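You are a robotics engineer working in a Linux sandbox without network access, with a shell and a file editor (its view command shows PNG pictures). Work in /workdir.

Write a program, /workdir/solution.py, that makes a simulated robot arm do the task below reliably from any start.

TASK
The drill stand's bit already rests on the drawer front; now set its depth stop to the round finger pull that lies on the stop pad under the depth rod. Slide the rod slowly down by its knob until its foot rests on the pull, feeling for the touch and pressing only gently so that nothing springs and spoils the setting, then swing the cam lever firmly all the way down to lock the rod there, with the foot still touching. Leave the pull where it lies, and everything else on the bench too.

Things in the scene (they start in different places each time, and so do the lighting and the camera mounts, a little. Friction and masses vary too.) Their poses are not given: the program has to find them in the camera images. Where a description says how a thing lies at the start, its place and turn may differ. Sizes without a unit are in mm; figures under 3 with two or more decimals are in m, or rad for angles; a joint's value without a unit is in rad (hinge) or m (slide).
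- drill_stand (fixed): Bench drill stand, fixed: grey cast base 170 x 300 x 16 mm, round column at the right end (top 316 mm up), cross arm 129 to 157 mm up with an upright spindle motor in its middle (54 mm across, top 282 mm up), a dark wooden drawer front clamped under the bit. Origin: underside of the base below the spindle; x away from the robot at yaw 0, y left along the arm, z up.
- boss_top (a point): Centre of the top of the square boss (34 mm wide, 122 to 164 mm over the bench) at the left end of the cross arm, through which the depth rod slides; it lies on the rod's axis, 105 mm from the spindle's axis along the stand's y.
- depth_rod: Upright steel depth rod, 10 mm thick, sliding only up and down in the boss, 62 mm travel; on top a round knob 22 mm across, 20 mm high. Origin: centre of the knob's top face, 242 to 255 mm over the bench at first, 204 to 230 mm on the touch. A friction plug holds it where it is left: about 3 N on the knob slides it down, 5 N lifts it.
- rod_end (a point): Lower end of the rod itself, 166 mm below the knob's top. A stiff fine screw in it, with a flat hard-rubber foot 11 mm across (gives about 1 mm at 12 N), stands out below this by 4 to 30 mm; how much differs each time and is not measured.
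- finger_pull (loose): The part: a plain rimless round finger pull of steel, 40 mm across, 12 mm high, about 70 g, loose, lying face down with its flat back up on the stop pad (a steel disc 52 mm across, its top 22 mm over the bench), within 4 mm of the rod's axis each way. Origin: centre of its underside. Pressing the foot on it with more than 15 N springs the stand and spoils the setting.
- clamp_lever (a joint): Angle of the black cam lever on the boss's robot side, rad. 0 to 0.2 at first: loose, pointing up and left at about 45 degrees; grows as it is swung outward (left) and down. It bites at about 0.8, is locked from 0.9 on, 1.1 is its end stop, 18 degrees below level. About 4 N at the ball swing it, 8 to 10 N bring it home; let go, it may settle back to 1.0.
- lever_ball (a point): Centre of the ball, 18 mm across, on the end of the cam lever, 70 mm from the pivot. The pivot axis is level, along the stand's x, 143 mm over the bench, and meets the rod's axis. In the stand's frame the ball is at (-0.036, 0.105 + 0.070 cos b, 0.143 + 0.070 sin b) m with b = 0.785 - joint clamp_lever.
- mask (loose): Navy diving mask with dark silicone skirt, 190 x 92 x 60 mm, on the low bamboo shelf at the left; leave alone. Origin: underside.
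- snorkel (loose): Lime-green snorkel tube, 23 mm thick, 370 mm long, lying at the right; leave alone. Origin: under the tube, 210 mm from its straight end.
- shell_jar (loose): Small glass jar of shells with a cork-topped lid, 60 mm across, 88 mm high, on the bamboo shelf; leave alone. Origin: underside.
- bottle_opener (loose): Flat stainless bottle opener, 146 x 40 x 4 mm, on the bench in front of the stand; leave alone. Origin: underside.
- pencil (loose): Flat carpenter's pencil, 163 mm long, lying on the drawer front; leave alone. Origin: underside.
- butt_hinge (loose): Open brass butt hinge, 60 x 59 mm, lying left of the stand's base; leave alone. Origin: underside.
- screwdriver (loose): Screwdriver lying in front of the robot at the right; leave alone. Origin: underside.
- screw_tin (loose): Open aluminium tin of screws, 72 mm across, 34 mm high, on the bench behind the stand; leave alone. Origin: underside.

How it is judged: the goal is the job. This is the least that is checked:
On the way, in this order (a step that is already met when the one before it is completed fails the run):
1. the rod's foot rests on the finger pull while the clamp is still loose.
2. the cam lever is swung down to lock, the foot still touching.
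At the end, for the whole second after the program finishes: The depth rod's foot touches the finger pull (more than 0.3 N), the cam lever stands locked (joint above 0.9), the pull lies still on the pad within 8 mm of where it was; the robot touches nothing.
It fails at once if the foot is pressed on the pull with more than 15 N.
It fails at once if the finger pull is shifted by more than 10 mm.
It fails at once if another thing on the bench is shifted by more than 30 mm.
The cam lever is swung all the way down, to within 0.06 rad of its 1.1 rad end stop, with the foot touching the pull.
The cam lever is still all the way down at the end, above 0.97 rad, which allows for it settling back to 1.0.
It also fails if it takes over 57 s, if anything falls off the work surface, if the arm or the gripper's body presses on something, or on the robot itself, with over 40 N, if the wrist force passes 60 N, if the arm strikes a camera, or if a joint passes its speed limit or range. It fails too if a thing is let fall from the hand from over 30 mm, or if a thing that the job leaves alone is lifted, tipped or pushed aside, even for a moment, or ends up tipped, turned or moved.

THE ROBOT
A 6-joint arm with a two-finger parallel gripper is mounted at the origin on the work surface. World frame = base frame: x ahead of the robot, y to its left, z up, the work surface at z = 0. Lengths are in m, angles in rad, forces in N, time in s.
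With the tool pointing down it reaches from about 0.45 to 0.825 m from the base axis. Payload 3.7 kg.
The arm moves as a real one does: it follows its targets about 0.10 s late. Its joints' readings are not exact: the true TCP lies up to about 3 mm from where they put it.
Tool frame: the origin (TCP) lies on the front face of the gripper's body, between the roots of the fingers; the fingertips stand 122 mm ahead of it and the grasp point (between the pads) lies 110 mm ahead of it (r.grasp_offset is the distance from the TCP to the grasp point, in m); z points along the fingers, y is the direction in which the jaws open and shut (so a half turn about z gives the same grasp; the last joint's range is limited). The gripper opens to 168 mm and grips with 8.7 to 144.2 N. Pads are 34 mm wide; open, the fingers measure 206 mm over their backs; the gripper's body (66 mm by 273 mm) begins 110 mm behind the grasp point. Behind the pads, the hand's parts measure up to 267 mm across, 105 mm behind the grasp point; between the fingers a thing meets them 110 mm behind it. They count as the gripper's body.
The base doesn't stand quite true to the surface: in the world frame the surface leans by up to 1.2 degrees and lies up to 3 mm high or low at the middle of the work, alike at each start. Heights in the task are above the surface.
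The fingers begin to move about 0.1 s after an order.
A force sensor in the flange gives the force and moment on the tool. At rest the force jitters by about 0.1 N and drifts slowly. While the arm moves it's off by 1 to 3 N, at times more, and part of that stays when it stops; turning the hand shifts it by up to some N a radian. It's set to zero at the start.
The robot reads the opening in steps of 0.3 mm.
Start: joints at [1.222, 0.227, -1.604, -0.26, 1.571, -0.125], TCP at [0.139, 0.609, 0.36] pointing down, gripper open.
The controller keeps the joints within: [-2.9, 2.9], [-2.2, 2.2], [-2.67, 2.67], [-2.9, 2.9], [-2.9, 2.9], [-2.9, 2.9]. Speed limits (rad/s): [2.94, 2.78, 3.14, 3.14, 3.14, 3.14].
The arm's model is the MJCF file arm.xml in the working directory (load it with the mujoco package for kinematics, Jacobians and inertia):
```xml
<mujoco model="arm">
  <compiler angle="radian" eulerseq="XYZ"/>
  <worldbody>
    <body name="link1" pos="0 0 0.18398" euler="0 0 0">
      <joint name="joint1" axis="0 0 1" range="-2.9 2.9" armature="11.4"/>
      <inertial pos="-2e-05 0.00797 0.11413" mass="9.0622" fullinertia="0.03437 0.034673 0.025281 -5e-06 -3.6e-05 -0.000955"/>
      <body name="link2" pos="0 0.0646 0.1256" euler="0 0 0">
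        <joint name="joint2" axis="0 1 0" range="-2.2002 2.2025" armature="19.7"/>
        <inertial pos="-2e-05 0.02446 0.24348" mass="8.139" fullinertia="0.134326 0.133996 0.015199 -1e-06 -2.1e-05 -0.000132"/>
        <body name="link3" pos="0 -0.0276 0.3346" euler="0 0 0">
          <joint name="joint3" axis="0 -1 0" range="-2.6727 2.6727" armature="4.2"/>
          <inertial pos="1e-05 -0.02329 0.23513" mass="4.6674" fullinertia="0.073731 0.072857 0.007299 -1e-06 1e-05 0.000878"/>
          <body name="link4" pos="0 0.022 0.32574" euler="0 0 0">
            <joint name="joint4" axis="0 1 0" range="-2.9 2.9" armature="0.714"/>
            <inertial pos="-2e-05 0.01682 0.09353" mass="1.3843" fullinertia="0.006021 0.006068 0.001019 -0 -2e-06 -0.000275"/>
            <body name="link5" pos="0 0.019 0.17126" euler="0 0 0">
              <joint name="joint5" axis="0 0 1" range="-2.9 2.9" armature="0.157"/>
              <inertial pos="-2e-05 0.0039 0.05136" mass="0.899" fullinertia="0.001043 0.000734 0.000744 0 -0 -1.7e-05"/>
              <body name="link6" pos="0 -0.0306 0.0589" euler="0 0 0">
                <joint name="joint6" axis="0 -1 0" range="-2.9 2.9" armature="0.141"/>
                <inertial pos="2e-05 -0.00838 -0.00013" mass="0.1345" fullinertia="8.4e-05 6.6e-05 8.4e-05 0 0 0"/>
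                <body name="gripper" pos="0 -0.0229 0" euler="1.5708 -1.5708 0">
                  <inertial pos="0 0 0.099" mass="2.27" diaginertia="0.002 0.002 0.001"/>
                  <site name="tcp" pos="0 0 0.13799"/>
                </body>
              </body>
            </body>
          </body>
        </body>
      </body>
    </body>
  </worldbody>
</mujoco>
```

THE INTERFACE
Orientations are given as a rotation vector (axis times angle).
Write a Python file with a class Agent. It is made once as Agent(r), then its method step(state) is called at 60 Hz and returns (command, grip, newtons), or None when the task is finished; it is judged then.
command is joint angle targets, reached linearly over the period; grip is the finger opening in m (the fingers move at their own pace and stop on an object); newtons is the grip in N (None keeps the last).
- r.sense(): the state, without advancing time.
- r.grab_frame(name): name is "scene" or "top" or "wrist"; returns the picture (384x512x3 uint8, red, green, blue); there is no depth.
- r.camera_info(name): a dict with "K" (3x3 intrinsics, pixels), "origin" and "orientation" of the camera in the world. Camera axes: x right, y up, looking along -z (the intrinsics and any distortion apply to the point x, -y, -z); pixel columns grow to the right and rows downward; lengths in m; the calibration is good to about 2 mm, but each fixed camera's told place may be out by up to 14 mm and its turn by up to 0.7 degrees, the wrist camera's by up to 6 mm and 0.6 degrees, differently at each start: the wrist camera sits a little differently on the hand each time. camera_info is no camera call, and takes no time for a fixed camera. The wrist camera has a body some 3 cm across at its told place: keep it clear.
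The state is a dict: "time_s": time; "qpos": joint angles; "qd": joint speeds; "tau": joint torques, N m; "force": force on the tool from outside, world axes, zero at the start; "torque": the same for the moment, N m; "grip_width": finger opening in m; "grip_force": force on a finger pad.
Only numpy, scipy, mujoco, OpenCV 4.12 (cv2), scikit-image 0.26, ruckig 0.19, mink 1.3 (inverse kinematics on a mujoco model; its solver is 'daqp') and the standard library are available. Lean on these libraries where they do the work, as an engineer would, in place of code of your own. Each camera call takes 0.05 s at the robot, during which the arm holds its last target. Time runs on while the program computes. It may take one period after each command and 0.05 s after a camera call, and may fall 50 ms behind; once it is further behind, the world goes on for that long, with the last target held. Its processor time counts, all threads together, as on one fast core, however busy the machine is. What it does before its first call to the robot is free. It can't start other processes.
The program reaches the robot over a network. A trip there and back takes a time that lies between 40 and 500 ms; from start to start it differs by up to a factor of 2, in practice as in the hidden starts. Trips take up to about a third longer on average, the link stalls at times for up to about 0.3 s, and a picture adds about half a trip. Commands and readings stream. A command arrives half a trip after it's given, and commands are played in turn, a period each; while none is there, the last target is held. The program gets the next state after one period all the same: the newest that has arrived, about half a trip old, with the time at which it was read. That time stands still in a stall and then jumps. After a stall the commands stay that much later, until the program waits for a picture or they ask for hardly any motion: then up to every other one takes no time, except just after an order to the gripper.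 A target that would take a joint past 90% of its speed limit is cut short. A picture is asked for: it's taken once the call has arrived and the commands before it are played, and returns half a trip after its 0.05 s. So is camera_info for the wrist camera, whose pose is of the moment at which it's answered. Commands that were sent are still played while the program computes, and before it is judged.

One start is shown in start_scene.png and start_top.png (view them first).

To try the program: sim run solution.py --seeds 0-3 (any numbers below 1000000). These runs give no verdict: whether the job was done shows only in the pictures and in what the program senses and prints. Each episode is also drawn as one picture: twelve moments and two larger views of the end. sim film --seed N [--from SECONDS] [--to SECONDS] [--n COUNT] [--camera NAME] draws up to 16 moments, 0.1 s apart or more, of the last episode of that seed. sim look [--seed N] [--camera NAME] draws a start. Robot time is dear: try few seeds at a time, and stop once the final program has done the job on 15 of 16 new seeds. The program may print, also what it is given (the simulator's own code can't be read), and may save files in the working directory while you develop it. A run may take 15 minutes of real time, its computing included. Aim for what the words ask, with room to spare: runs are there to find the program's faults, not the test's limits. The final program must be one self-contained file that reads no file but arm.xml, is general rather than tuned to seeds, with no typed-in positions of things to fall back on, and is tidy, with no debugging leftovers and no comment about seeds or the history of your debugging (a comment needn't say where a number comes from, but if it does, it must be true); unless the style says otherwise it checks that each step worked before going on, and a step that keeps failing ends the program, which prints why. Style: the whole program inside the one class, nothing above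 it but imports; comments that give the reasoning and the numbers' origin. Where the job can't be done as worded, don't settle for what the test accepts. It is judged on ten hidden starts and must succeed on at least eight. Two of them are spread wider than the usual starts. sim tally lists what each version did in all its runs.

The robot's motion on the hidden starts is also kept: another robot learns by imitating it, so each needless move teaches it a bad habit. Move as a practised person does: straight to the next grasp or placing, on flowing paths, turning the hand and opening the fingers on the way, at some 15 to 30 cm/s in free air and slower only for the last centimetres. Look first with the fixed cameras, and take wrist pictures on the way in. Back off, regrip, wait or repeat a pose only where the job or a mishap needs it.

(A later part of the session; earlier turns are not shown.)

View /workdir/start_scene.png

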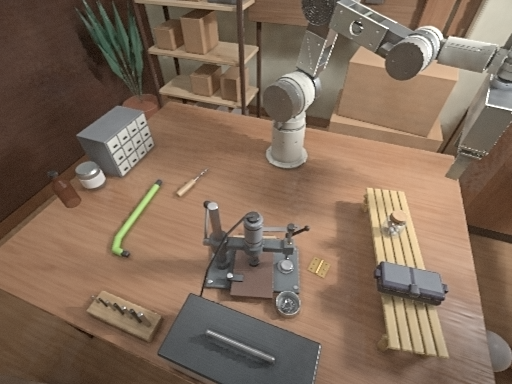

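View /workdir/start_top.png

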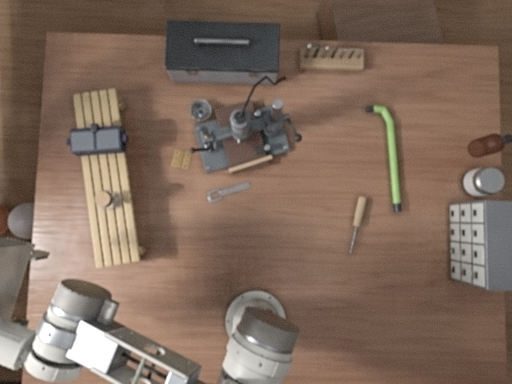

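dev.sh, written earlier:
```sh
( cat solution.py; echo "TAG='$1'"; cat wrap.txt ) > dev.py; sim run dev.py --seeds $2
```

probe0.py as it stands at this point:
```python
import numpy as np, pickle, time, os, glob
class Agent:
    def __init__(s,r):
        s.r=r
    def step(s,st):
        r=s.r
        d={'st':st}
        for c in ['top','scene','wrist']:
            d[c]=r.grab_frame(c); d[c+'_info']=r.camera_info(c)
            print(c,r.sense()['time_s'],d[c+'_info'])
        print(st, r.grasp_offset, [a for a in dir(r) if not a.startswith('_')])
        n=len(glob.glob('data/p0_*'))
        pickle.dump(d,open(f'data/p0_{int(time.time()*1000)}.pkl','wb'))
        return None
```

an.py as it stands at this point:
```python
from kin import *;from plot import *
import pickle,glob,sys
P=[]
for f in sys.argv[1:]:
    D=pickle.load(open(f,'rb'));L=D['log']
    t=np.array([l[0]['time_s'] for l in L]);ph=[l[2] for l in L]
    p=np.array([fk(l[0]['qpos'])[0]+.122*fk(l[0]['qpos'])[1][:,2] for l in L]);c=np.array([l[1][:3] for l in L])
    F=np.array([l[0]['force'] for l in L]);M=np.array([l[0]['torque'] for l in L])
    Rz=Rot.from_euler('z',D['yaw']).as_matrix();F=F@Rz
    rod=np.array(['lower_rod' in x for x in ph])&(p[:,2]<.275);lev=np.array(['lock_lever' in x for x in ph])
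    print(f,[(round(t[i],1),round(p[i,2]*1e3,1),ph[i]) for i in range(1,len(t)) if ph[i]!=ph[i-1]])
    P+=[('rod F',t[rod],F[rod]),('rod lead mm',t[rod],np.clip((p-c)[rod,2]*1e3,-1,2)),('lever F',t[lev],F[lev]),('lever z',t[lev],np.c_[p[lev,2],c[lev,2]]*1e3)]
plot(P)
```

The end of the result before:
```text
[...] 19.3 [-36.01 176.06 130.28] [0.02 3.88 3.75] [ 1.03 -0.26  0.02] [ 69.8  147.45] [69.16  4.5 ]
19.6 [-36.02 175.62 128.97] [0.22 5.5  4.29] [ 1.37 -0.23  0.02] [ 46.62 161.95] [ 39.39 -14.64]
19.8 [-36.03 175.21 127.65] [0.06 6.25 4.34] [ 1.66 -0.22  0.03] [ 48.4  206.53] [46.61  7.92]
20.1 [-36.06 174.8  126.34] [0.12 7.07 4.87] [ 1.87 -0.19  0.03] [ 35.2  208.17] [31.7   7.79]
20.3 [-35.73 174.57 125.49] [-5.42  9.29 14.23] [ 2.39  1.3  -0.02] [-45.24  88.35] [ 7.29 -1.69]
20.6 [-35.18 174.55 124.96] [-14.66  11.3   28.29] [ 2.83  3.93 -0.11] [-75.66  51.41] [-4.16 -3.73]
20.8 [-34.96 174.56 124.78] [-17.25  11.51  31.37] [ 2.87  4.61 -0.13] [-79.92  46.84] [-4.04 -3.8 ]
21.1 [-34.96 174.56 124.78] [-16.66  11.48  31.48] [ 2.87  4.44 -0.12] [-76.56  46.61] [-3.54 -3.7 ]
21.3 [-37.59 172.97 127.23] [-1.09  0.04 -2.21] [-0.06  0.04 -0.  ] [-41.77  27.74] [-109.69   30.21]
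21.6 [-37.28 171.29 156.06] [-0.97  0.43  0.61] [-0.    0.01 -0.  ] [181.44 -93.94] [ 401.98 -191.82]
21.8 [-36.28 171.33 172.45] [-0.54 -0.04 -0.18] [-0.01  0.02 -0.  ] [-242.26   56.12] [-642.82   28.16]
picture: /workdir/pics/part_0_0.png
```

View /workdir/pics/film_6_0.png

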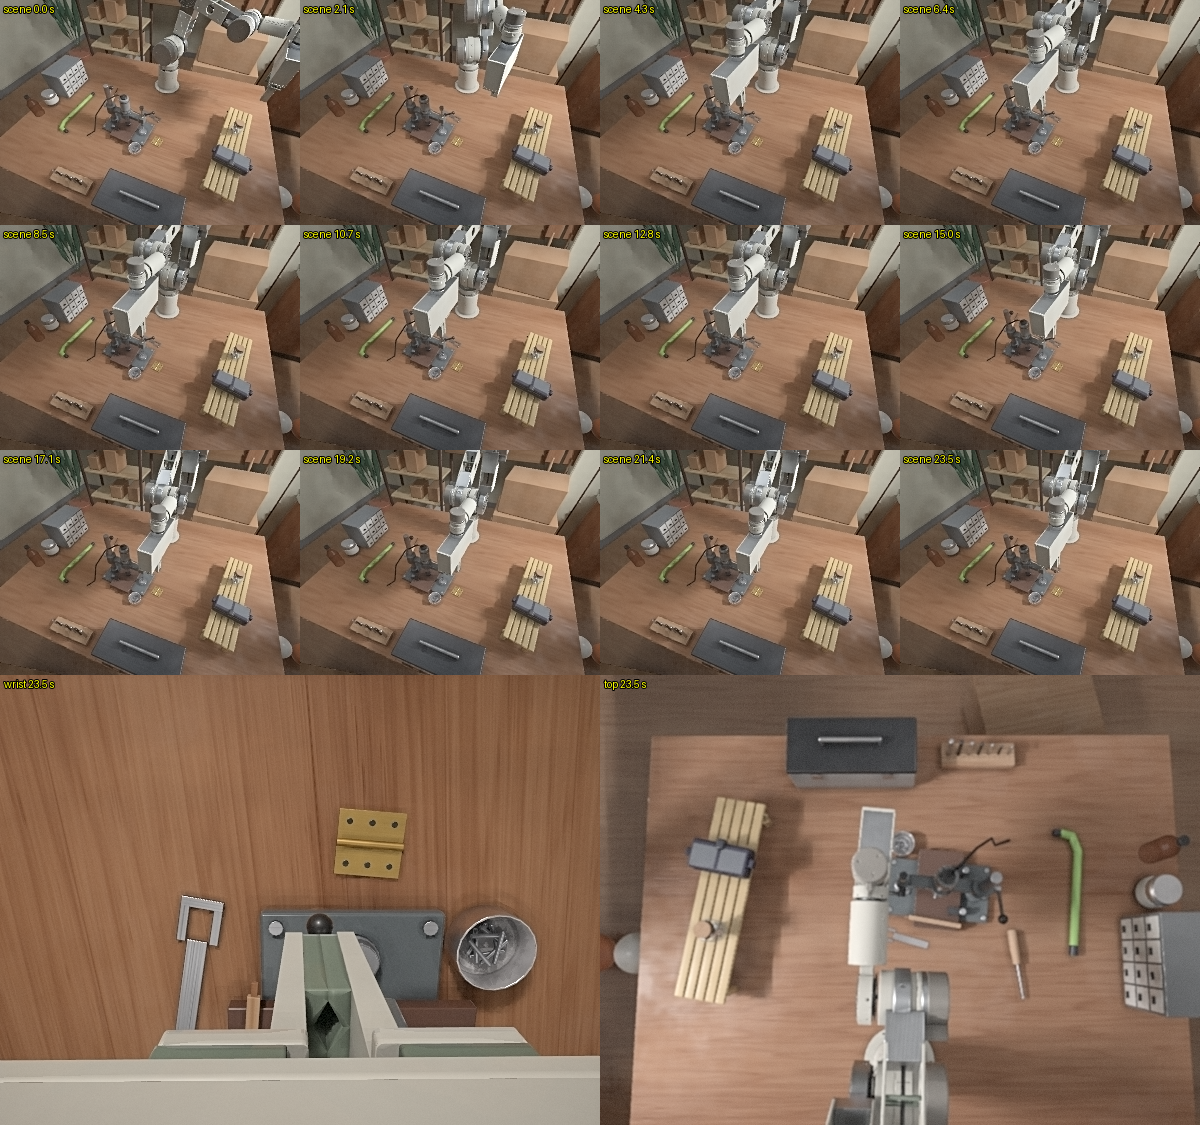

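```bash
cd /workdir; cat > solution.py <<'E'
import cv2
import mink
import mujoco
import numpy as np
import ruckig
from scipy.spatial.transform import Rotation


class Agent:
    """Sets a drill stand's depth stop on a finger pull and locks it.

    Nothing is grasped: the shut fingers end in a flat face that pushes first the rod's knob and
    then the lever's ball. The top camera finds the stand, one wrist picture on the way in fixes
    the rod's axis, and the heights are found by feel.

    A pose is (x, y, z, yaw) of the fingertips' centre, hand pointing down. Units: m, rad, N, s.
    The job is a generator that yields once per control period.
    """

    DT = 1 / 60
    TRIES = 3
    FREE_SPEED = 0.25

    # The hand. The pads' size at their end is measured in wrist pictures.
    TIP = 0.122                 # TCP to fingertips, as specified
    PAD_EDGE = 0.012            # fingertips' centre to the pads' edge on the camera's side
    PADS_HALF_WIDTH = 0.009     # across the two shut pads
    GRIP = 30.0                 # keeps the fingers shut while they push

    # The stand in its own frame, from the task's description.
    BASE_HALF = (0.085, 0.150)
    BASE_TOP = 0.016
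    ROD_Y = 0.105
    BOSS_TOP = 0.164
    KNOB_HIGHEST = 0.255
    TOUCH_LOWEST, TOUCH_HIGHEST = 0.204, 0.230      # the knob's top when the foot touches
    BALL_X, BALL_RADIUS = -0.036, 0.009
    PIVOT_Z, LEVER = 0.143, 0.070
    LEVER_LOOSE, LEVER_HOME = 0.785, -0.315         # the lever's slope at joint 0 and at its stop
    # Allowance on every height: 3 mm bench level, 3 mm arm readings, 2 mm for the bench's lean.
    HEIGHT_ERROR = 0.008

    # The fingertips clear the column (316 mm) here, and do not hide the boss from the camera.
    VIEW_Z = 0.325

    class Failure(Exception):
        """A step has failed for good; the message says why."""

    def __init__(self, r):
        self.r = r
        model = mujoco.MjModel.from_xml_path("arm.xml")
        self.commanded = mink.Configuration(model)
        self.measured = mink.Configuration(model)
        self.task = mink.FrameTask("tcp", "site", position_cost=1.0, orientation_cost=1.0)
        self.planner = ruckig.Ruckig(4, self.DT)
        self.sample = ruckig.OutputParameter(4)
        self.motion = ruckig.InputParameter(4)
        self.motion.max_acceleration = [0.6, 0.6, 0.6, 2.0]
        self.motion.max_jerk = [4.0, 4.0, 4.0, 10.0]
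        self.motion.synchronization = ruckig.Synchronization.Phase      # straight lines
        self.state = None
        self.felt = []                      # (fingertip height, upward force), one per reading
        self.hand_eye = None                # the wrist camera as told, in the tool frame
        self.stand = self.yaw = None        # the stand's place and turn on the bench
        self.job = self.run()

    def step(self, state):
        if self.state is None or state["time_s"] > self.state["time_s"]:    # a stalled link repeats itself
            self.felt.append((self.tip_pose(state["qpos"])[2], state["force"][2]))
        self.state = state
        try:
            next(self.job)
        except StopIteration:
            return None
        except self.Failure as why:
            print("Stopped:", why)
            return None
        return self.commanded.q.copy(), 0.0, self.GRIP      # the fingers shut on the way in

    # ------------------------------------------------------------------ the job

    def run(self):
        self.commanded.update(self.state["qpos"])
        self.command(self.tip_pose(self.state["qpos"]))
        self.read_hand_eye()
        self.find_stand()
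        yield from self.look_closely()
        yield from self.attempt(self.lower_rod)
        yield from self.attempt(self.lock_lever)
        yield from self.rise(0.05)
        print("The foot rests on the pull and the lever is home.")

    def attempt(self, action):
        """Runs an action, which returns None or what went wrong; looks again before a new try."""
        for tries_left in reversed(range(self.TRIES)):
            trouble = yield from action()
            if trouble is None:
                return
            print("Trouble:", trouble)
            yield from self.rise(self.VIEW_Z - self.pose()[2], blend=0.03 if tries_left else 0.0)
            if tries_left:
                yield from self.look_closely()
        raise self.Failure(trouble)

    def look_closely(self):
        for _ in range(self.TRIES):
            yield from self.move(self.over_stand(0, self.ROD_Y, self.VIEW_Z), self.FREE_SPEED)
            trouble = self.locate_rod()
            if trouble is None:
                return
            yield from self.hold(0.2)
        raise self.Failure(trouble)

    def lower_rod(self):
        """Pushes the knob down until the foot is felt to touch; returns None or what went wrong."""
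        # Foot and arm together give about 6.5 N/mm and a command shows in the readings about 0.2 s
        # later (both measured), so at 2.5 mm/s a 2.5 N trigger leaves about 6 N on the foot. That
        # is well under 15 N, yet more than the plug's 5 N, which then keeps the foot pressed on.
        approach, creep, trigger = 0.015, 0.0025, 2.5
        lead = 0.0009       # twice the usual lag; caps the force when the link stalls
        above = self.KNOB_HIGHEST + self.HEIGHT_ERROR

        # The foot cannot touch above TOUCH_HIGHEST, so that far the rod may go a little faster.
        yield from self.move(self.over_stand(0, self.ROD_Y, above + 0.005), self.FREE_SPEED,
                             end_velocity=[0, 0, -approach, 0])
        self.felt = self.felt[-3:]
        yield from self.move(self.over_stand(0, self.ROD_Y, self.TOUCH_HIGHEST + self.HEIGHT_ERROR), approach,
                             end_velocity=[0, 0, -creep, 0])
        self.unloaded = self.usual_force(self.KNOB_HIGHEST, above + 0.003)

        pose = self.pose()
        while pose[2] > self.TOUCH_LOWEST - 2 * self.HEIGHT_ERROR:
            # The force over the last few mm is the plug's drag plus the sensor's drift. Meeting the
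            # knob is a rise too, but only to the plug's 3 N, hence the test on the whole force.
            sliding = self.usual_force(self.height() + 0.0008, self.height() + 0.004)
            if self.force() > max(sliding + trigger, self.unloaded + 5.0):
                self.command(pose)
                yield from self.hold(0.25)
                if self.force() > sliding + trigger:        # a touch stays, a jolt does not
                    if self.height() > self.TOUCH_HIGHEST + self.HEIGHT_ERROR:
                        return "the rod stuck before its foot could reach the pull"
                    return None
            if self.force() > self.unloaded + 12.0:
                return "the rod is too stiff to feel the touch"
            if pose[2] > self.height() - lead:
                pose[2] -= creep * self.DT
            self.command(pose)
            yield
        return "no touch was felt within the rod's travel"

    def lever_pose(self, slope):
        """The pose that puts the fingertips on top of the ball at this slope of the lever."""
        # While the lever is steep, pad friction could jam it. The circle is therefore widened to
        # an ellipse, so that the pads run outward faster than the ball's top and drag it along.
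        # That shifts them by 9 mm over the ball in all, about their middle.
        y = self.ROD_Y + (self.LEVER + 0.030) * np.cos(slope) - 0.028
        z = self.PIVOT_Z + self.LEVER * np.sin(slope) + self.BALL_RADIUS
        return self.over_stand(self.BALL_X, y, z)

    def lock_lever(self):
        """Swings the lever down to its stop; returns None or what went wrong."""
        # The stop is hard (about 20 N/mm, measured), so it is met at 6 mm/s. The trigger is above
        # the 8 to 10 N that bring the lever home, and the lag adds about as much again.
        swing, creep, trigger = 0.7, 0.09, 13.0     # rad/s, rad/s, N
        lead = 0.0016       # a little over the usual lag; caps the force when the link stalls
        home = self.lever_pose(self.LEVER_HOME)[2]

        # Hop off the knob, pass clear of it, and come down into the arc just short of the ball.
        slope = self.LEVER_LOOSE + 0.06
        entry = self.lever_pose(slope)
        tangent = (self.lever_pose(slope - swing * self.DT) - entry) / self.DT
        hop = max(self.pose()[2] + 0.012, entry[2] + 0.010)
        if self.pose()[2] < self.KNOB_HIGHEST:
            yield from self.rise(hop - self.pose()[2], blend=0.007)
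        yield from self.move(np.r_[entry[:2], hop, entry[3]], self.FREE_SPEED, blend=0.015)
        yield from self.move(entry, 0.15, end_velocity=tangent)

        pose = entry
        while pose[2] > home - 2 * self.HEIGHT_ERROR:
            push = self.force() - self.unloaded
            if push > trigger:
                yield from self.hold(0.2)
                if self.force() - self.unloaded > trigger:      # it stands firm
                    if self.height() > home + self.HEIGHT_ERROR:
                        return "the lever jammed short of its stop"
                    return None
            # Ease off toward the highest place where the stop can be, or if the lever resists.
            room = pose[2] - home - self.HEIGHT_ERROR
            rate = max(creep, swing * min(1.0, room / 0.012, (trigger - push) / 5.0))
            if room > 0 or pose[2] > self.height() - lead:
                slope -= rate * self.DT
            pose = self.lever_pose(slope)
            self.command(pose)
            yield
        return "the lever's stop was not felt"

    # ------------------------------------------------------------------ feel

    def height(self):
        return self.felt[-1][0]

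    def force(self):
        """Upward force on the hand, smoothed over three readings."""
        return np.mean([force for _, force in self.felt[-3:]])

    def usual_force(self, low, high):
        """Median force felt with the fingertips between two heights, or else just above them."""
        heights, forces = np.array(self.felt[-600:]).T
        distance = np.maximum(np.maximum(low - heights, heights - high), 0)
        return np.median(forces[distance == distance.min()])

    # ------------------------------------------------------------------ motion

    @staticmethod
    def turn(yaw):
        return np.array([[np.cos(yaw), -np.sin(yaw)], [np.sin(yaw), np.cos(yaw)]])

    def over_stand(self, x, y, z):
        """The pose at a point of the stand's frame. The jaws lie along the stand's x, which keeps
        the hand's long body clear of the motor and puts the camera on the open side."""
        return np.r_[self.stand + self.turn(self.yaw) @ [x, y], z, self.yaw + np.pi / 2]

    def tcp(self, q):
        self.measured.update(q)
        frame = self.measured.get_transform_frame_to_world("tcp", "site")
        return frame.translation(), frame.rotation().as_matrix()

    def tip_pose(self, q):
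        place, axes = self.tcp(q)
        return np.r_[place + self.TIP * axes[:, 2], np.arctan2(axes[1, 0], axes[0, 0])]

    def pose(self):
        """The pose last commanded."""
        return np.array(self.motion.current_position)

    def command(self, pose, velocity=(0.0,) * 4, acceleration=(0.0,) * 4):
        """Makes this pose the next joint target, and the state from which the next move starts."""
        self.motion.current_position = pose
        self.motion.current_velocity = velocity
        self.motion.current_acceleration = acceleration
        down = mink.SO3.from_z_radians(pose[3]) @ mink.SO3.from_x_radians(np.pi)
        place = np.array(pose[:3]) + [0, 0, self.TIP]
        self.task.set_target(mink.SE3.from_rotation_and_translation(down, place))
        for _ in range(2):      # a period's motion is so small that two Newton steps suffice
            change = mink.solve_ik(self.commanded, [self.task], 1.0, "daqp", damping=1e-6)
            self.commanded.integrate_inplace(change, 1.0)

    def move(self, goal, speed, blend=0.0, end_velocity=(0.0,) * 4):
        """A jerk-limited move; within `blend` of the goal it hands over to the next at speed."""
        way = abs(goal - self.pose())[:3] + 1e-9
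        limit = max(speed * way.max() / np.linalg.norm(way), np.abs(end_velocity).max())   # per axis
        self.motion.max_velocity = [limit, limit, limit, 1.0]
        self.motion.target_position = goal
        self.motion.target_velocity = end_velocity
        while True:
            result = self.planner.update(self.motion, self.sample)
            self.command(self.sample.new_position, self.sample.new_velocity, self.sample.new_acceleration)
            yield
            if result != ruckig.Result.Working or np.linalg.norm((goal - self.pose())[:3]) < blend:
                return

    def rise(self, by, blend=0.0):
        yield from self.move(self.pose() + [0, 0, by, 0], self.FREE_SPEED, blend)

    def hold(self, seconds):
        for _ in range(round(seconds / self.DT)):
            yield

    # ------------------------------------------------------------------ sight

    def camera(self, name):
        info = self.r.camera_info(name)
        return info["K"], np.array(info["origin"]), Rotation.from_rotvec(info["orientation"]).as_matrix()

    def read_hand_eye(self):
        """Asked once while the arm is still at rest, so that a later picture needs only one call."""
        K, origin, axes = self.camera("wrist")
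        place, hand = self.tcp(self.state["qpos"])
        self.hand_eye = K, hand.T @ (origin - place), hand.T @ axes

    def colour_maps(self, name):
        """Takes a picture and returns colour ratios, which shade and lamps hardly change: warmth
        (wood, brass), greyness (0 on the bench, which fills most of the view) and greenness (pads)."""
        picture = self.r.grab_frame(name).astype(np.float32)
        red, green, blue = cv2.split(cv2.GaussianBlur(picture, (0, 0), 0.8))
        total = red + green + blue + 30         # the 30 quiets the noise in black areas
        warmth = (red - blue) / total
        return warmth, np.clip(1 - warmth / np.median(warmth), 0, 1), (2 * green - red - blue) / total

    def match(self, image, camera, shape, box, z, guess, yaws, reach, cell):
        """Finds a flat shape(x, y), drawn within `box`, on the level plane at height z and within
        `reach` of `guess`. For each yaw the picture is rectified onto that plane, `cell` m a
        pixel. Returns the best correlation, and the place and yaw of the shape's origin."""
        K, origin, axes = camera
        xs, ys = (np.arange(low, high + cell / 2, cell) for low, high in box)
        template = cv2.GaussianBlur(shape(*np.meshgrid(xs, ys)).astype(np.float32), (0, 0), 1.0)
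        margin = round(reach / cell)
        size = (len(xs) + 2 * margin, len(ys) + 2 * margin)
        corner = np.array([xs[0], ys[0]]) - margin * cell
        found = []
        for yaw in yaws:
            turn = self.turn(yaw)
            plane = np.block([[cell * turn, (guess + turn @ corner - origin[:2])[:, None]],
                              [0, 0, z - origin[2]]])
            view = cv2.warpPerspective(image, K @ np.diag([1, -1, -1]) @ axes.T @ plane, size,
                                       flags=cv2.INTER_LINEAR | cv2.WARP_INVERSE_MAP,
                                       borderMode=cv2.BORDER_REPLICATE)
            _, score, _, at = cv2.minMaxLoc(cv2.matchTemplate(view, template, cv2.TM_CCOEFF_NORMED))
            found.append((score, guess + turn @ (np.array(at) - margin) * cell, yaw))
        return max(found, key=lambda fit: fit[0])

    def find_stand(self):
        """Finds the stand in the top picture, to about 3 cm (that camera's told pose is no better)."""
        def grey_parts(x, y):   # an H: the base either side of the 130 mm drawer front, and the cross arm
            base = (abs(x) < self.BASE_HALF[0]) & (abs(y) < self.BASE_HALF[1]) & (abs(y) > 0.065)
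            return base | ((abs(x) < 0.02) & (abs(y) < self.ROD_Y))

        camera = self.camera("top")
        for _ in range(self.TRIES):
            _, greyness, _ = self.colour_maps("top")
            # The search covers all that the arm can reach ahead of it, the lever facing the robot.
            score, self.stand, self.yaw = self.match(
                greyness, camera, grey_parts, ((-0.13, 0.13), (-0.19, 0.19)), self.BASE_TOP,
                np.array([0.6, 0.0]), np.radians(np.arange(-60, 61, 3)), reach=0.36, cell=0.005)
            if score > 0.45:
                return
        raise self.Failure("the stand was not found in the top picture")

    def locate_rod(self):
        """Fixes the stand's pose against the fingertips from one wrist picture; returns None or
        what went wrong."""
        warmth, greyness, greenness = self.colour_maps("wrist")
        q = self.r.sense()["qpos"]
        place, hand = self.tcp(q)
        tip = self.tip_pose(q)
        K, offset, mount = self.hand_eye
        origin, axes = place + hand @ offset, hand @ mount

        # The camera is up to 6 mm and 0.6 degrees off. Shifting it until it sees the pads' end where
        # that really is takes out nearly all of this for things not far below the fingertips.
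        score, pads, _ = self.match(
            greenness, (K, origin, axes), lambda x, y: (x < self.PAD_EDGE) & (abs(y) < self.PADS_HALF_WIDTH),
            ((-0.002, 0.022), (-0.016, 0.016)), tip[2], tip[:2], [tip[3]], reach=0.014, cell=0.0005)
        if score < 0.5:
            return "the fingertips were not found in the wrist picture"
        camera = K, origin + np.r_[tip[:2] - pads, 0], axes

        # The outline of the base's left end gives the yaw, and the rod's place to a few mm.
        score, rod, yaw = self.match(
            greyness, camera, lambda x, y: (abs(x) < self.BASE_HALF[0]) & (y < self.BASE_HALF[1] - self.ROD_Y),
            ((-0.1, 0.1), (-0.02, 0.065)), self.BASE_TOP, self.over_stand(0, self.ROD_Y, 0)[:2],
            self.yaw + np.radians(np.arange(-10, 11)), reach=0.05, cell=0.0015)
        if score < 0.6:
            return "the stand's base was not found in the wrist picture"
        self.stand, self.yaw = rod - self.turn(yaw) @ [0, self.ROD_Y], yaw

        # The brass collar on the boss (16 mm across in the pictures) is at the lever's height, so
        # the bench's lean does not affect it. Only its half on the camera's side is used: the rod
        # hides the other.
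        score, rod, _ = self.match(
            warmth, camera, lambda x, y: np.hypot(x, y) < 0.008,
            ((-0.014, 0.014), (-0.002, 0.013)), self.BOSS_TOP, rod, [yaw], reach=0.012, cell=0.0005)
        if score < 0.7:
            return "the rod's collar was not found in the wrist picture"
        self.stand = rod - self.turn(yaw) @ [0, self.ROD_Y]
        return None
E
python - <<'E'
s=open('wrap.txt').read()
s=s.replace("    def step(s,st):","""    def match(s,*a,**k):
        o=super().match(*a,**k); print('match %.2f'%o[0],(s.turn(o[2]).T@(o[1]-a[5])*1e3).round(1),round(o[2],3)); return o
    def run(s):
        yield from super().run()
        if 'v' in TAG: yield from s.verify()
    def probe(s,z0,lim):
        yield from s.hold(.5); f0=s.force(); pose=s.pose()
        while s.force()<f0+lim and pose[2]>z0:
            pose[2]-=.002/60; s.command(pose); yield
        yield from s.hold(.4)
    def verify(s):
        L=[l for l in s.log if 'lock_lever' in l[2]]
        yield from s.move(s.lever_pose(-.315)+[0,0,.008,0],.1)
        yield from s.probe(.11,6)
        yield from s.rise(.13)
        yield from s.move(s.over_stand(0,.105,.25),.2)
        yield from s.move(s.over_stand(0,.105,L[0][1][2]+.004),.1)
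        yield from s.probe(.19,5)
        yield from s.rise(.02)
    def step(s,st):""")
open('wrap.txt','w').write(s)
E
bash dev.sh bv 2-3; sed -i "s/lev=np.array(\['lock_lever' in x for x in ph\])/lev=np.array(['lock_lever' in x for x in ph])/; s/round(t\[i\],1),round(p\[i,2\]\*1e3,1)/round(float(t[i]),1),round(float(p[i,2])*1e3,1)/" an.py; python an.py data/bv_*
```

View /tmp/c.png

```text
seed 2: ran (42.21 s, 0.06 s of it while the program computed)
  peaks (forces smoothed over 0.04 s; joint_speed as a share of its limit): {'wrist_N': 39.29, 'joint_speed': 0.26}
  printed:
    match 0.76 [-35.   5.] 0.157
    match 0.75 [-1.5 -2. ] 1.726
    match 0.92 [-28.5  -3. ] 0.192
    match 0.95 [1.  3.5] 0.192
    The foot rests on the pull and the lever is home.
    data/bv_32830.pkl
seed 3: ran (34.83 s)
  peaks (forces smoothed over 0.04 s; joint_speed as a share of its limit): {'wrist_N': 29.04, 'joint_speed': 0.24}
  printed:
    match 0.75 [  10. -170.] 0.052
    match 0.76 [ 2. -1.] 1.622
    match 0.91 [-13.5   4.5] 0.035
    match 0.96 [0.5 2.5] 0.035
    The foot rests on the pull and the lever is home.
    data/bv_34146.pkl
seed 2 drawn, picture: /workdir/pics/film_8_2.png
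seed 3 drawn, picture: /workdir/pics/film_8_3.png
2 run
data/bv_32830.pkl [(3.2, 324.4, 'run:88/attempt:96/lower_rod:124/move:258'), (4.1, 270.7, 'run:88/attempt:96/lower_rod:127/move:258'), (6.2, 239.2, 'run:88/attempt:96/lower_rod:148'), (18.4, 208.3, 'run:88/attempt:96/lower_rod:138/hold:267'), (18.6, 207.9, 'run:89/attempt:96/lock_lever:174/rise:263/move:258'), (18.9, 207.9, 'run:89/attempt:96/lock_lever:175/move:258'), (19.3, 218.4, 'run:89/attempt:96/lock_lever:176/move:258'), (19.9, 213.2, 'run:89/attempt:96/lock_lever:194'), (24.5, 125.0, 'run:89/attempt:96/lock_lever:182/hold:267'), (24.7, 124.5, 'run:90/rise:263/move:258'), (25.4, 171.6, 'verify:394/move:258'), (26.1, 137.3, 'verify:395/probe:388/hold:267'), (26.6, 138.6, 'verify:395/probe:390'), (33.9, 124.9, 'verify:395/probe:391/hold:267'), (34.3, 124.5, 'verify:396/rise:263/move:258'), (35.4, 246.6, 'verify:397/move:258'), (36.1, 248.7, 'verify:398/move:258'), (36.9, 213.2, 'verify:399/probe:388/hold:267'), (37.4, 211.6, 'verify:399/probe:390'), (39.6, 208.0, 'verify:399/probe:391/hold:267'), (40.0, 207.8, 'verify:400/rise:263/move:258'), (40.6, 224.7, '')]
data/bv_34146.pkl [(4.0, 324.1, 'run:88/attempt:96/lower_rod:124/move:258'), (4.8, 270.4, 'run:88/attempt:96/lower_rod:127/move:258'), (6.9, 239.2, 'run:88/attempt:96/lower_rod:148'), (13.6, 221.9, 'run:88/attempt:96/lower_rod:138/hold:267'), (13.9, 221.6, 'run:89/attempt:96/lock_lever:174/rise:263/move:258'), (14.1, 221.5, 'run:89/attempt:96/lock_lever:175/move:258'), (14.5, 232.3, 'run:89/attempt:96/lock_lever:176/move:258'), (15.1, 207.9, 'run:89/attempt:96/lock_lever:194'), (19.1, 127.4, 'run:89/attempt:96/lock_lever:182/hold:267'), (19.3, 127.1, 'run:90/rise:263/move:258'), (20.1, 174.5, 'verify:394/move:258'), (20.8, 137.6, 'verify:395/probe:388/hold:267'), (21.3, 138.5, 'verify:395/probe:390'), (26.9, 127.8, 'verify:395/probe:391/hold:267'), (27.3, 127.7, 'verify:396/rise:263/move:258'), (28.4, 256.0, 'verify:397/move:258'), (29.2, 248.0, 'verify:398/move:258'),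 (29.8, 225.3, 'verify:399/probe:388/hold:267'), (30.3, 225.2, 'verify:399/probe:390'), (32.3, 221.7, 'verify:399/probe:391/hold:267'), (32.7, 221.6, 'verify:400/rise:263/move:258'), (33.3, 240.1, '')]
```

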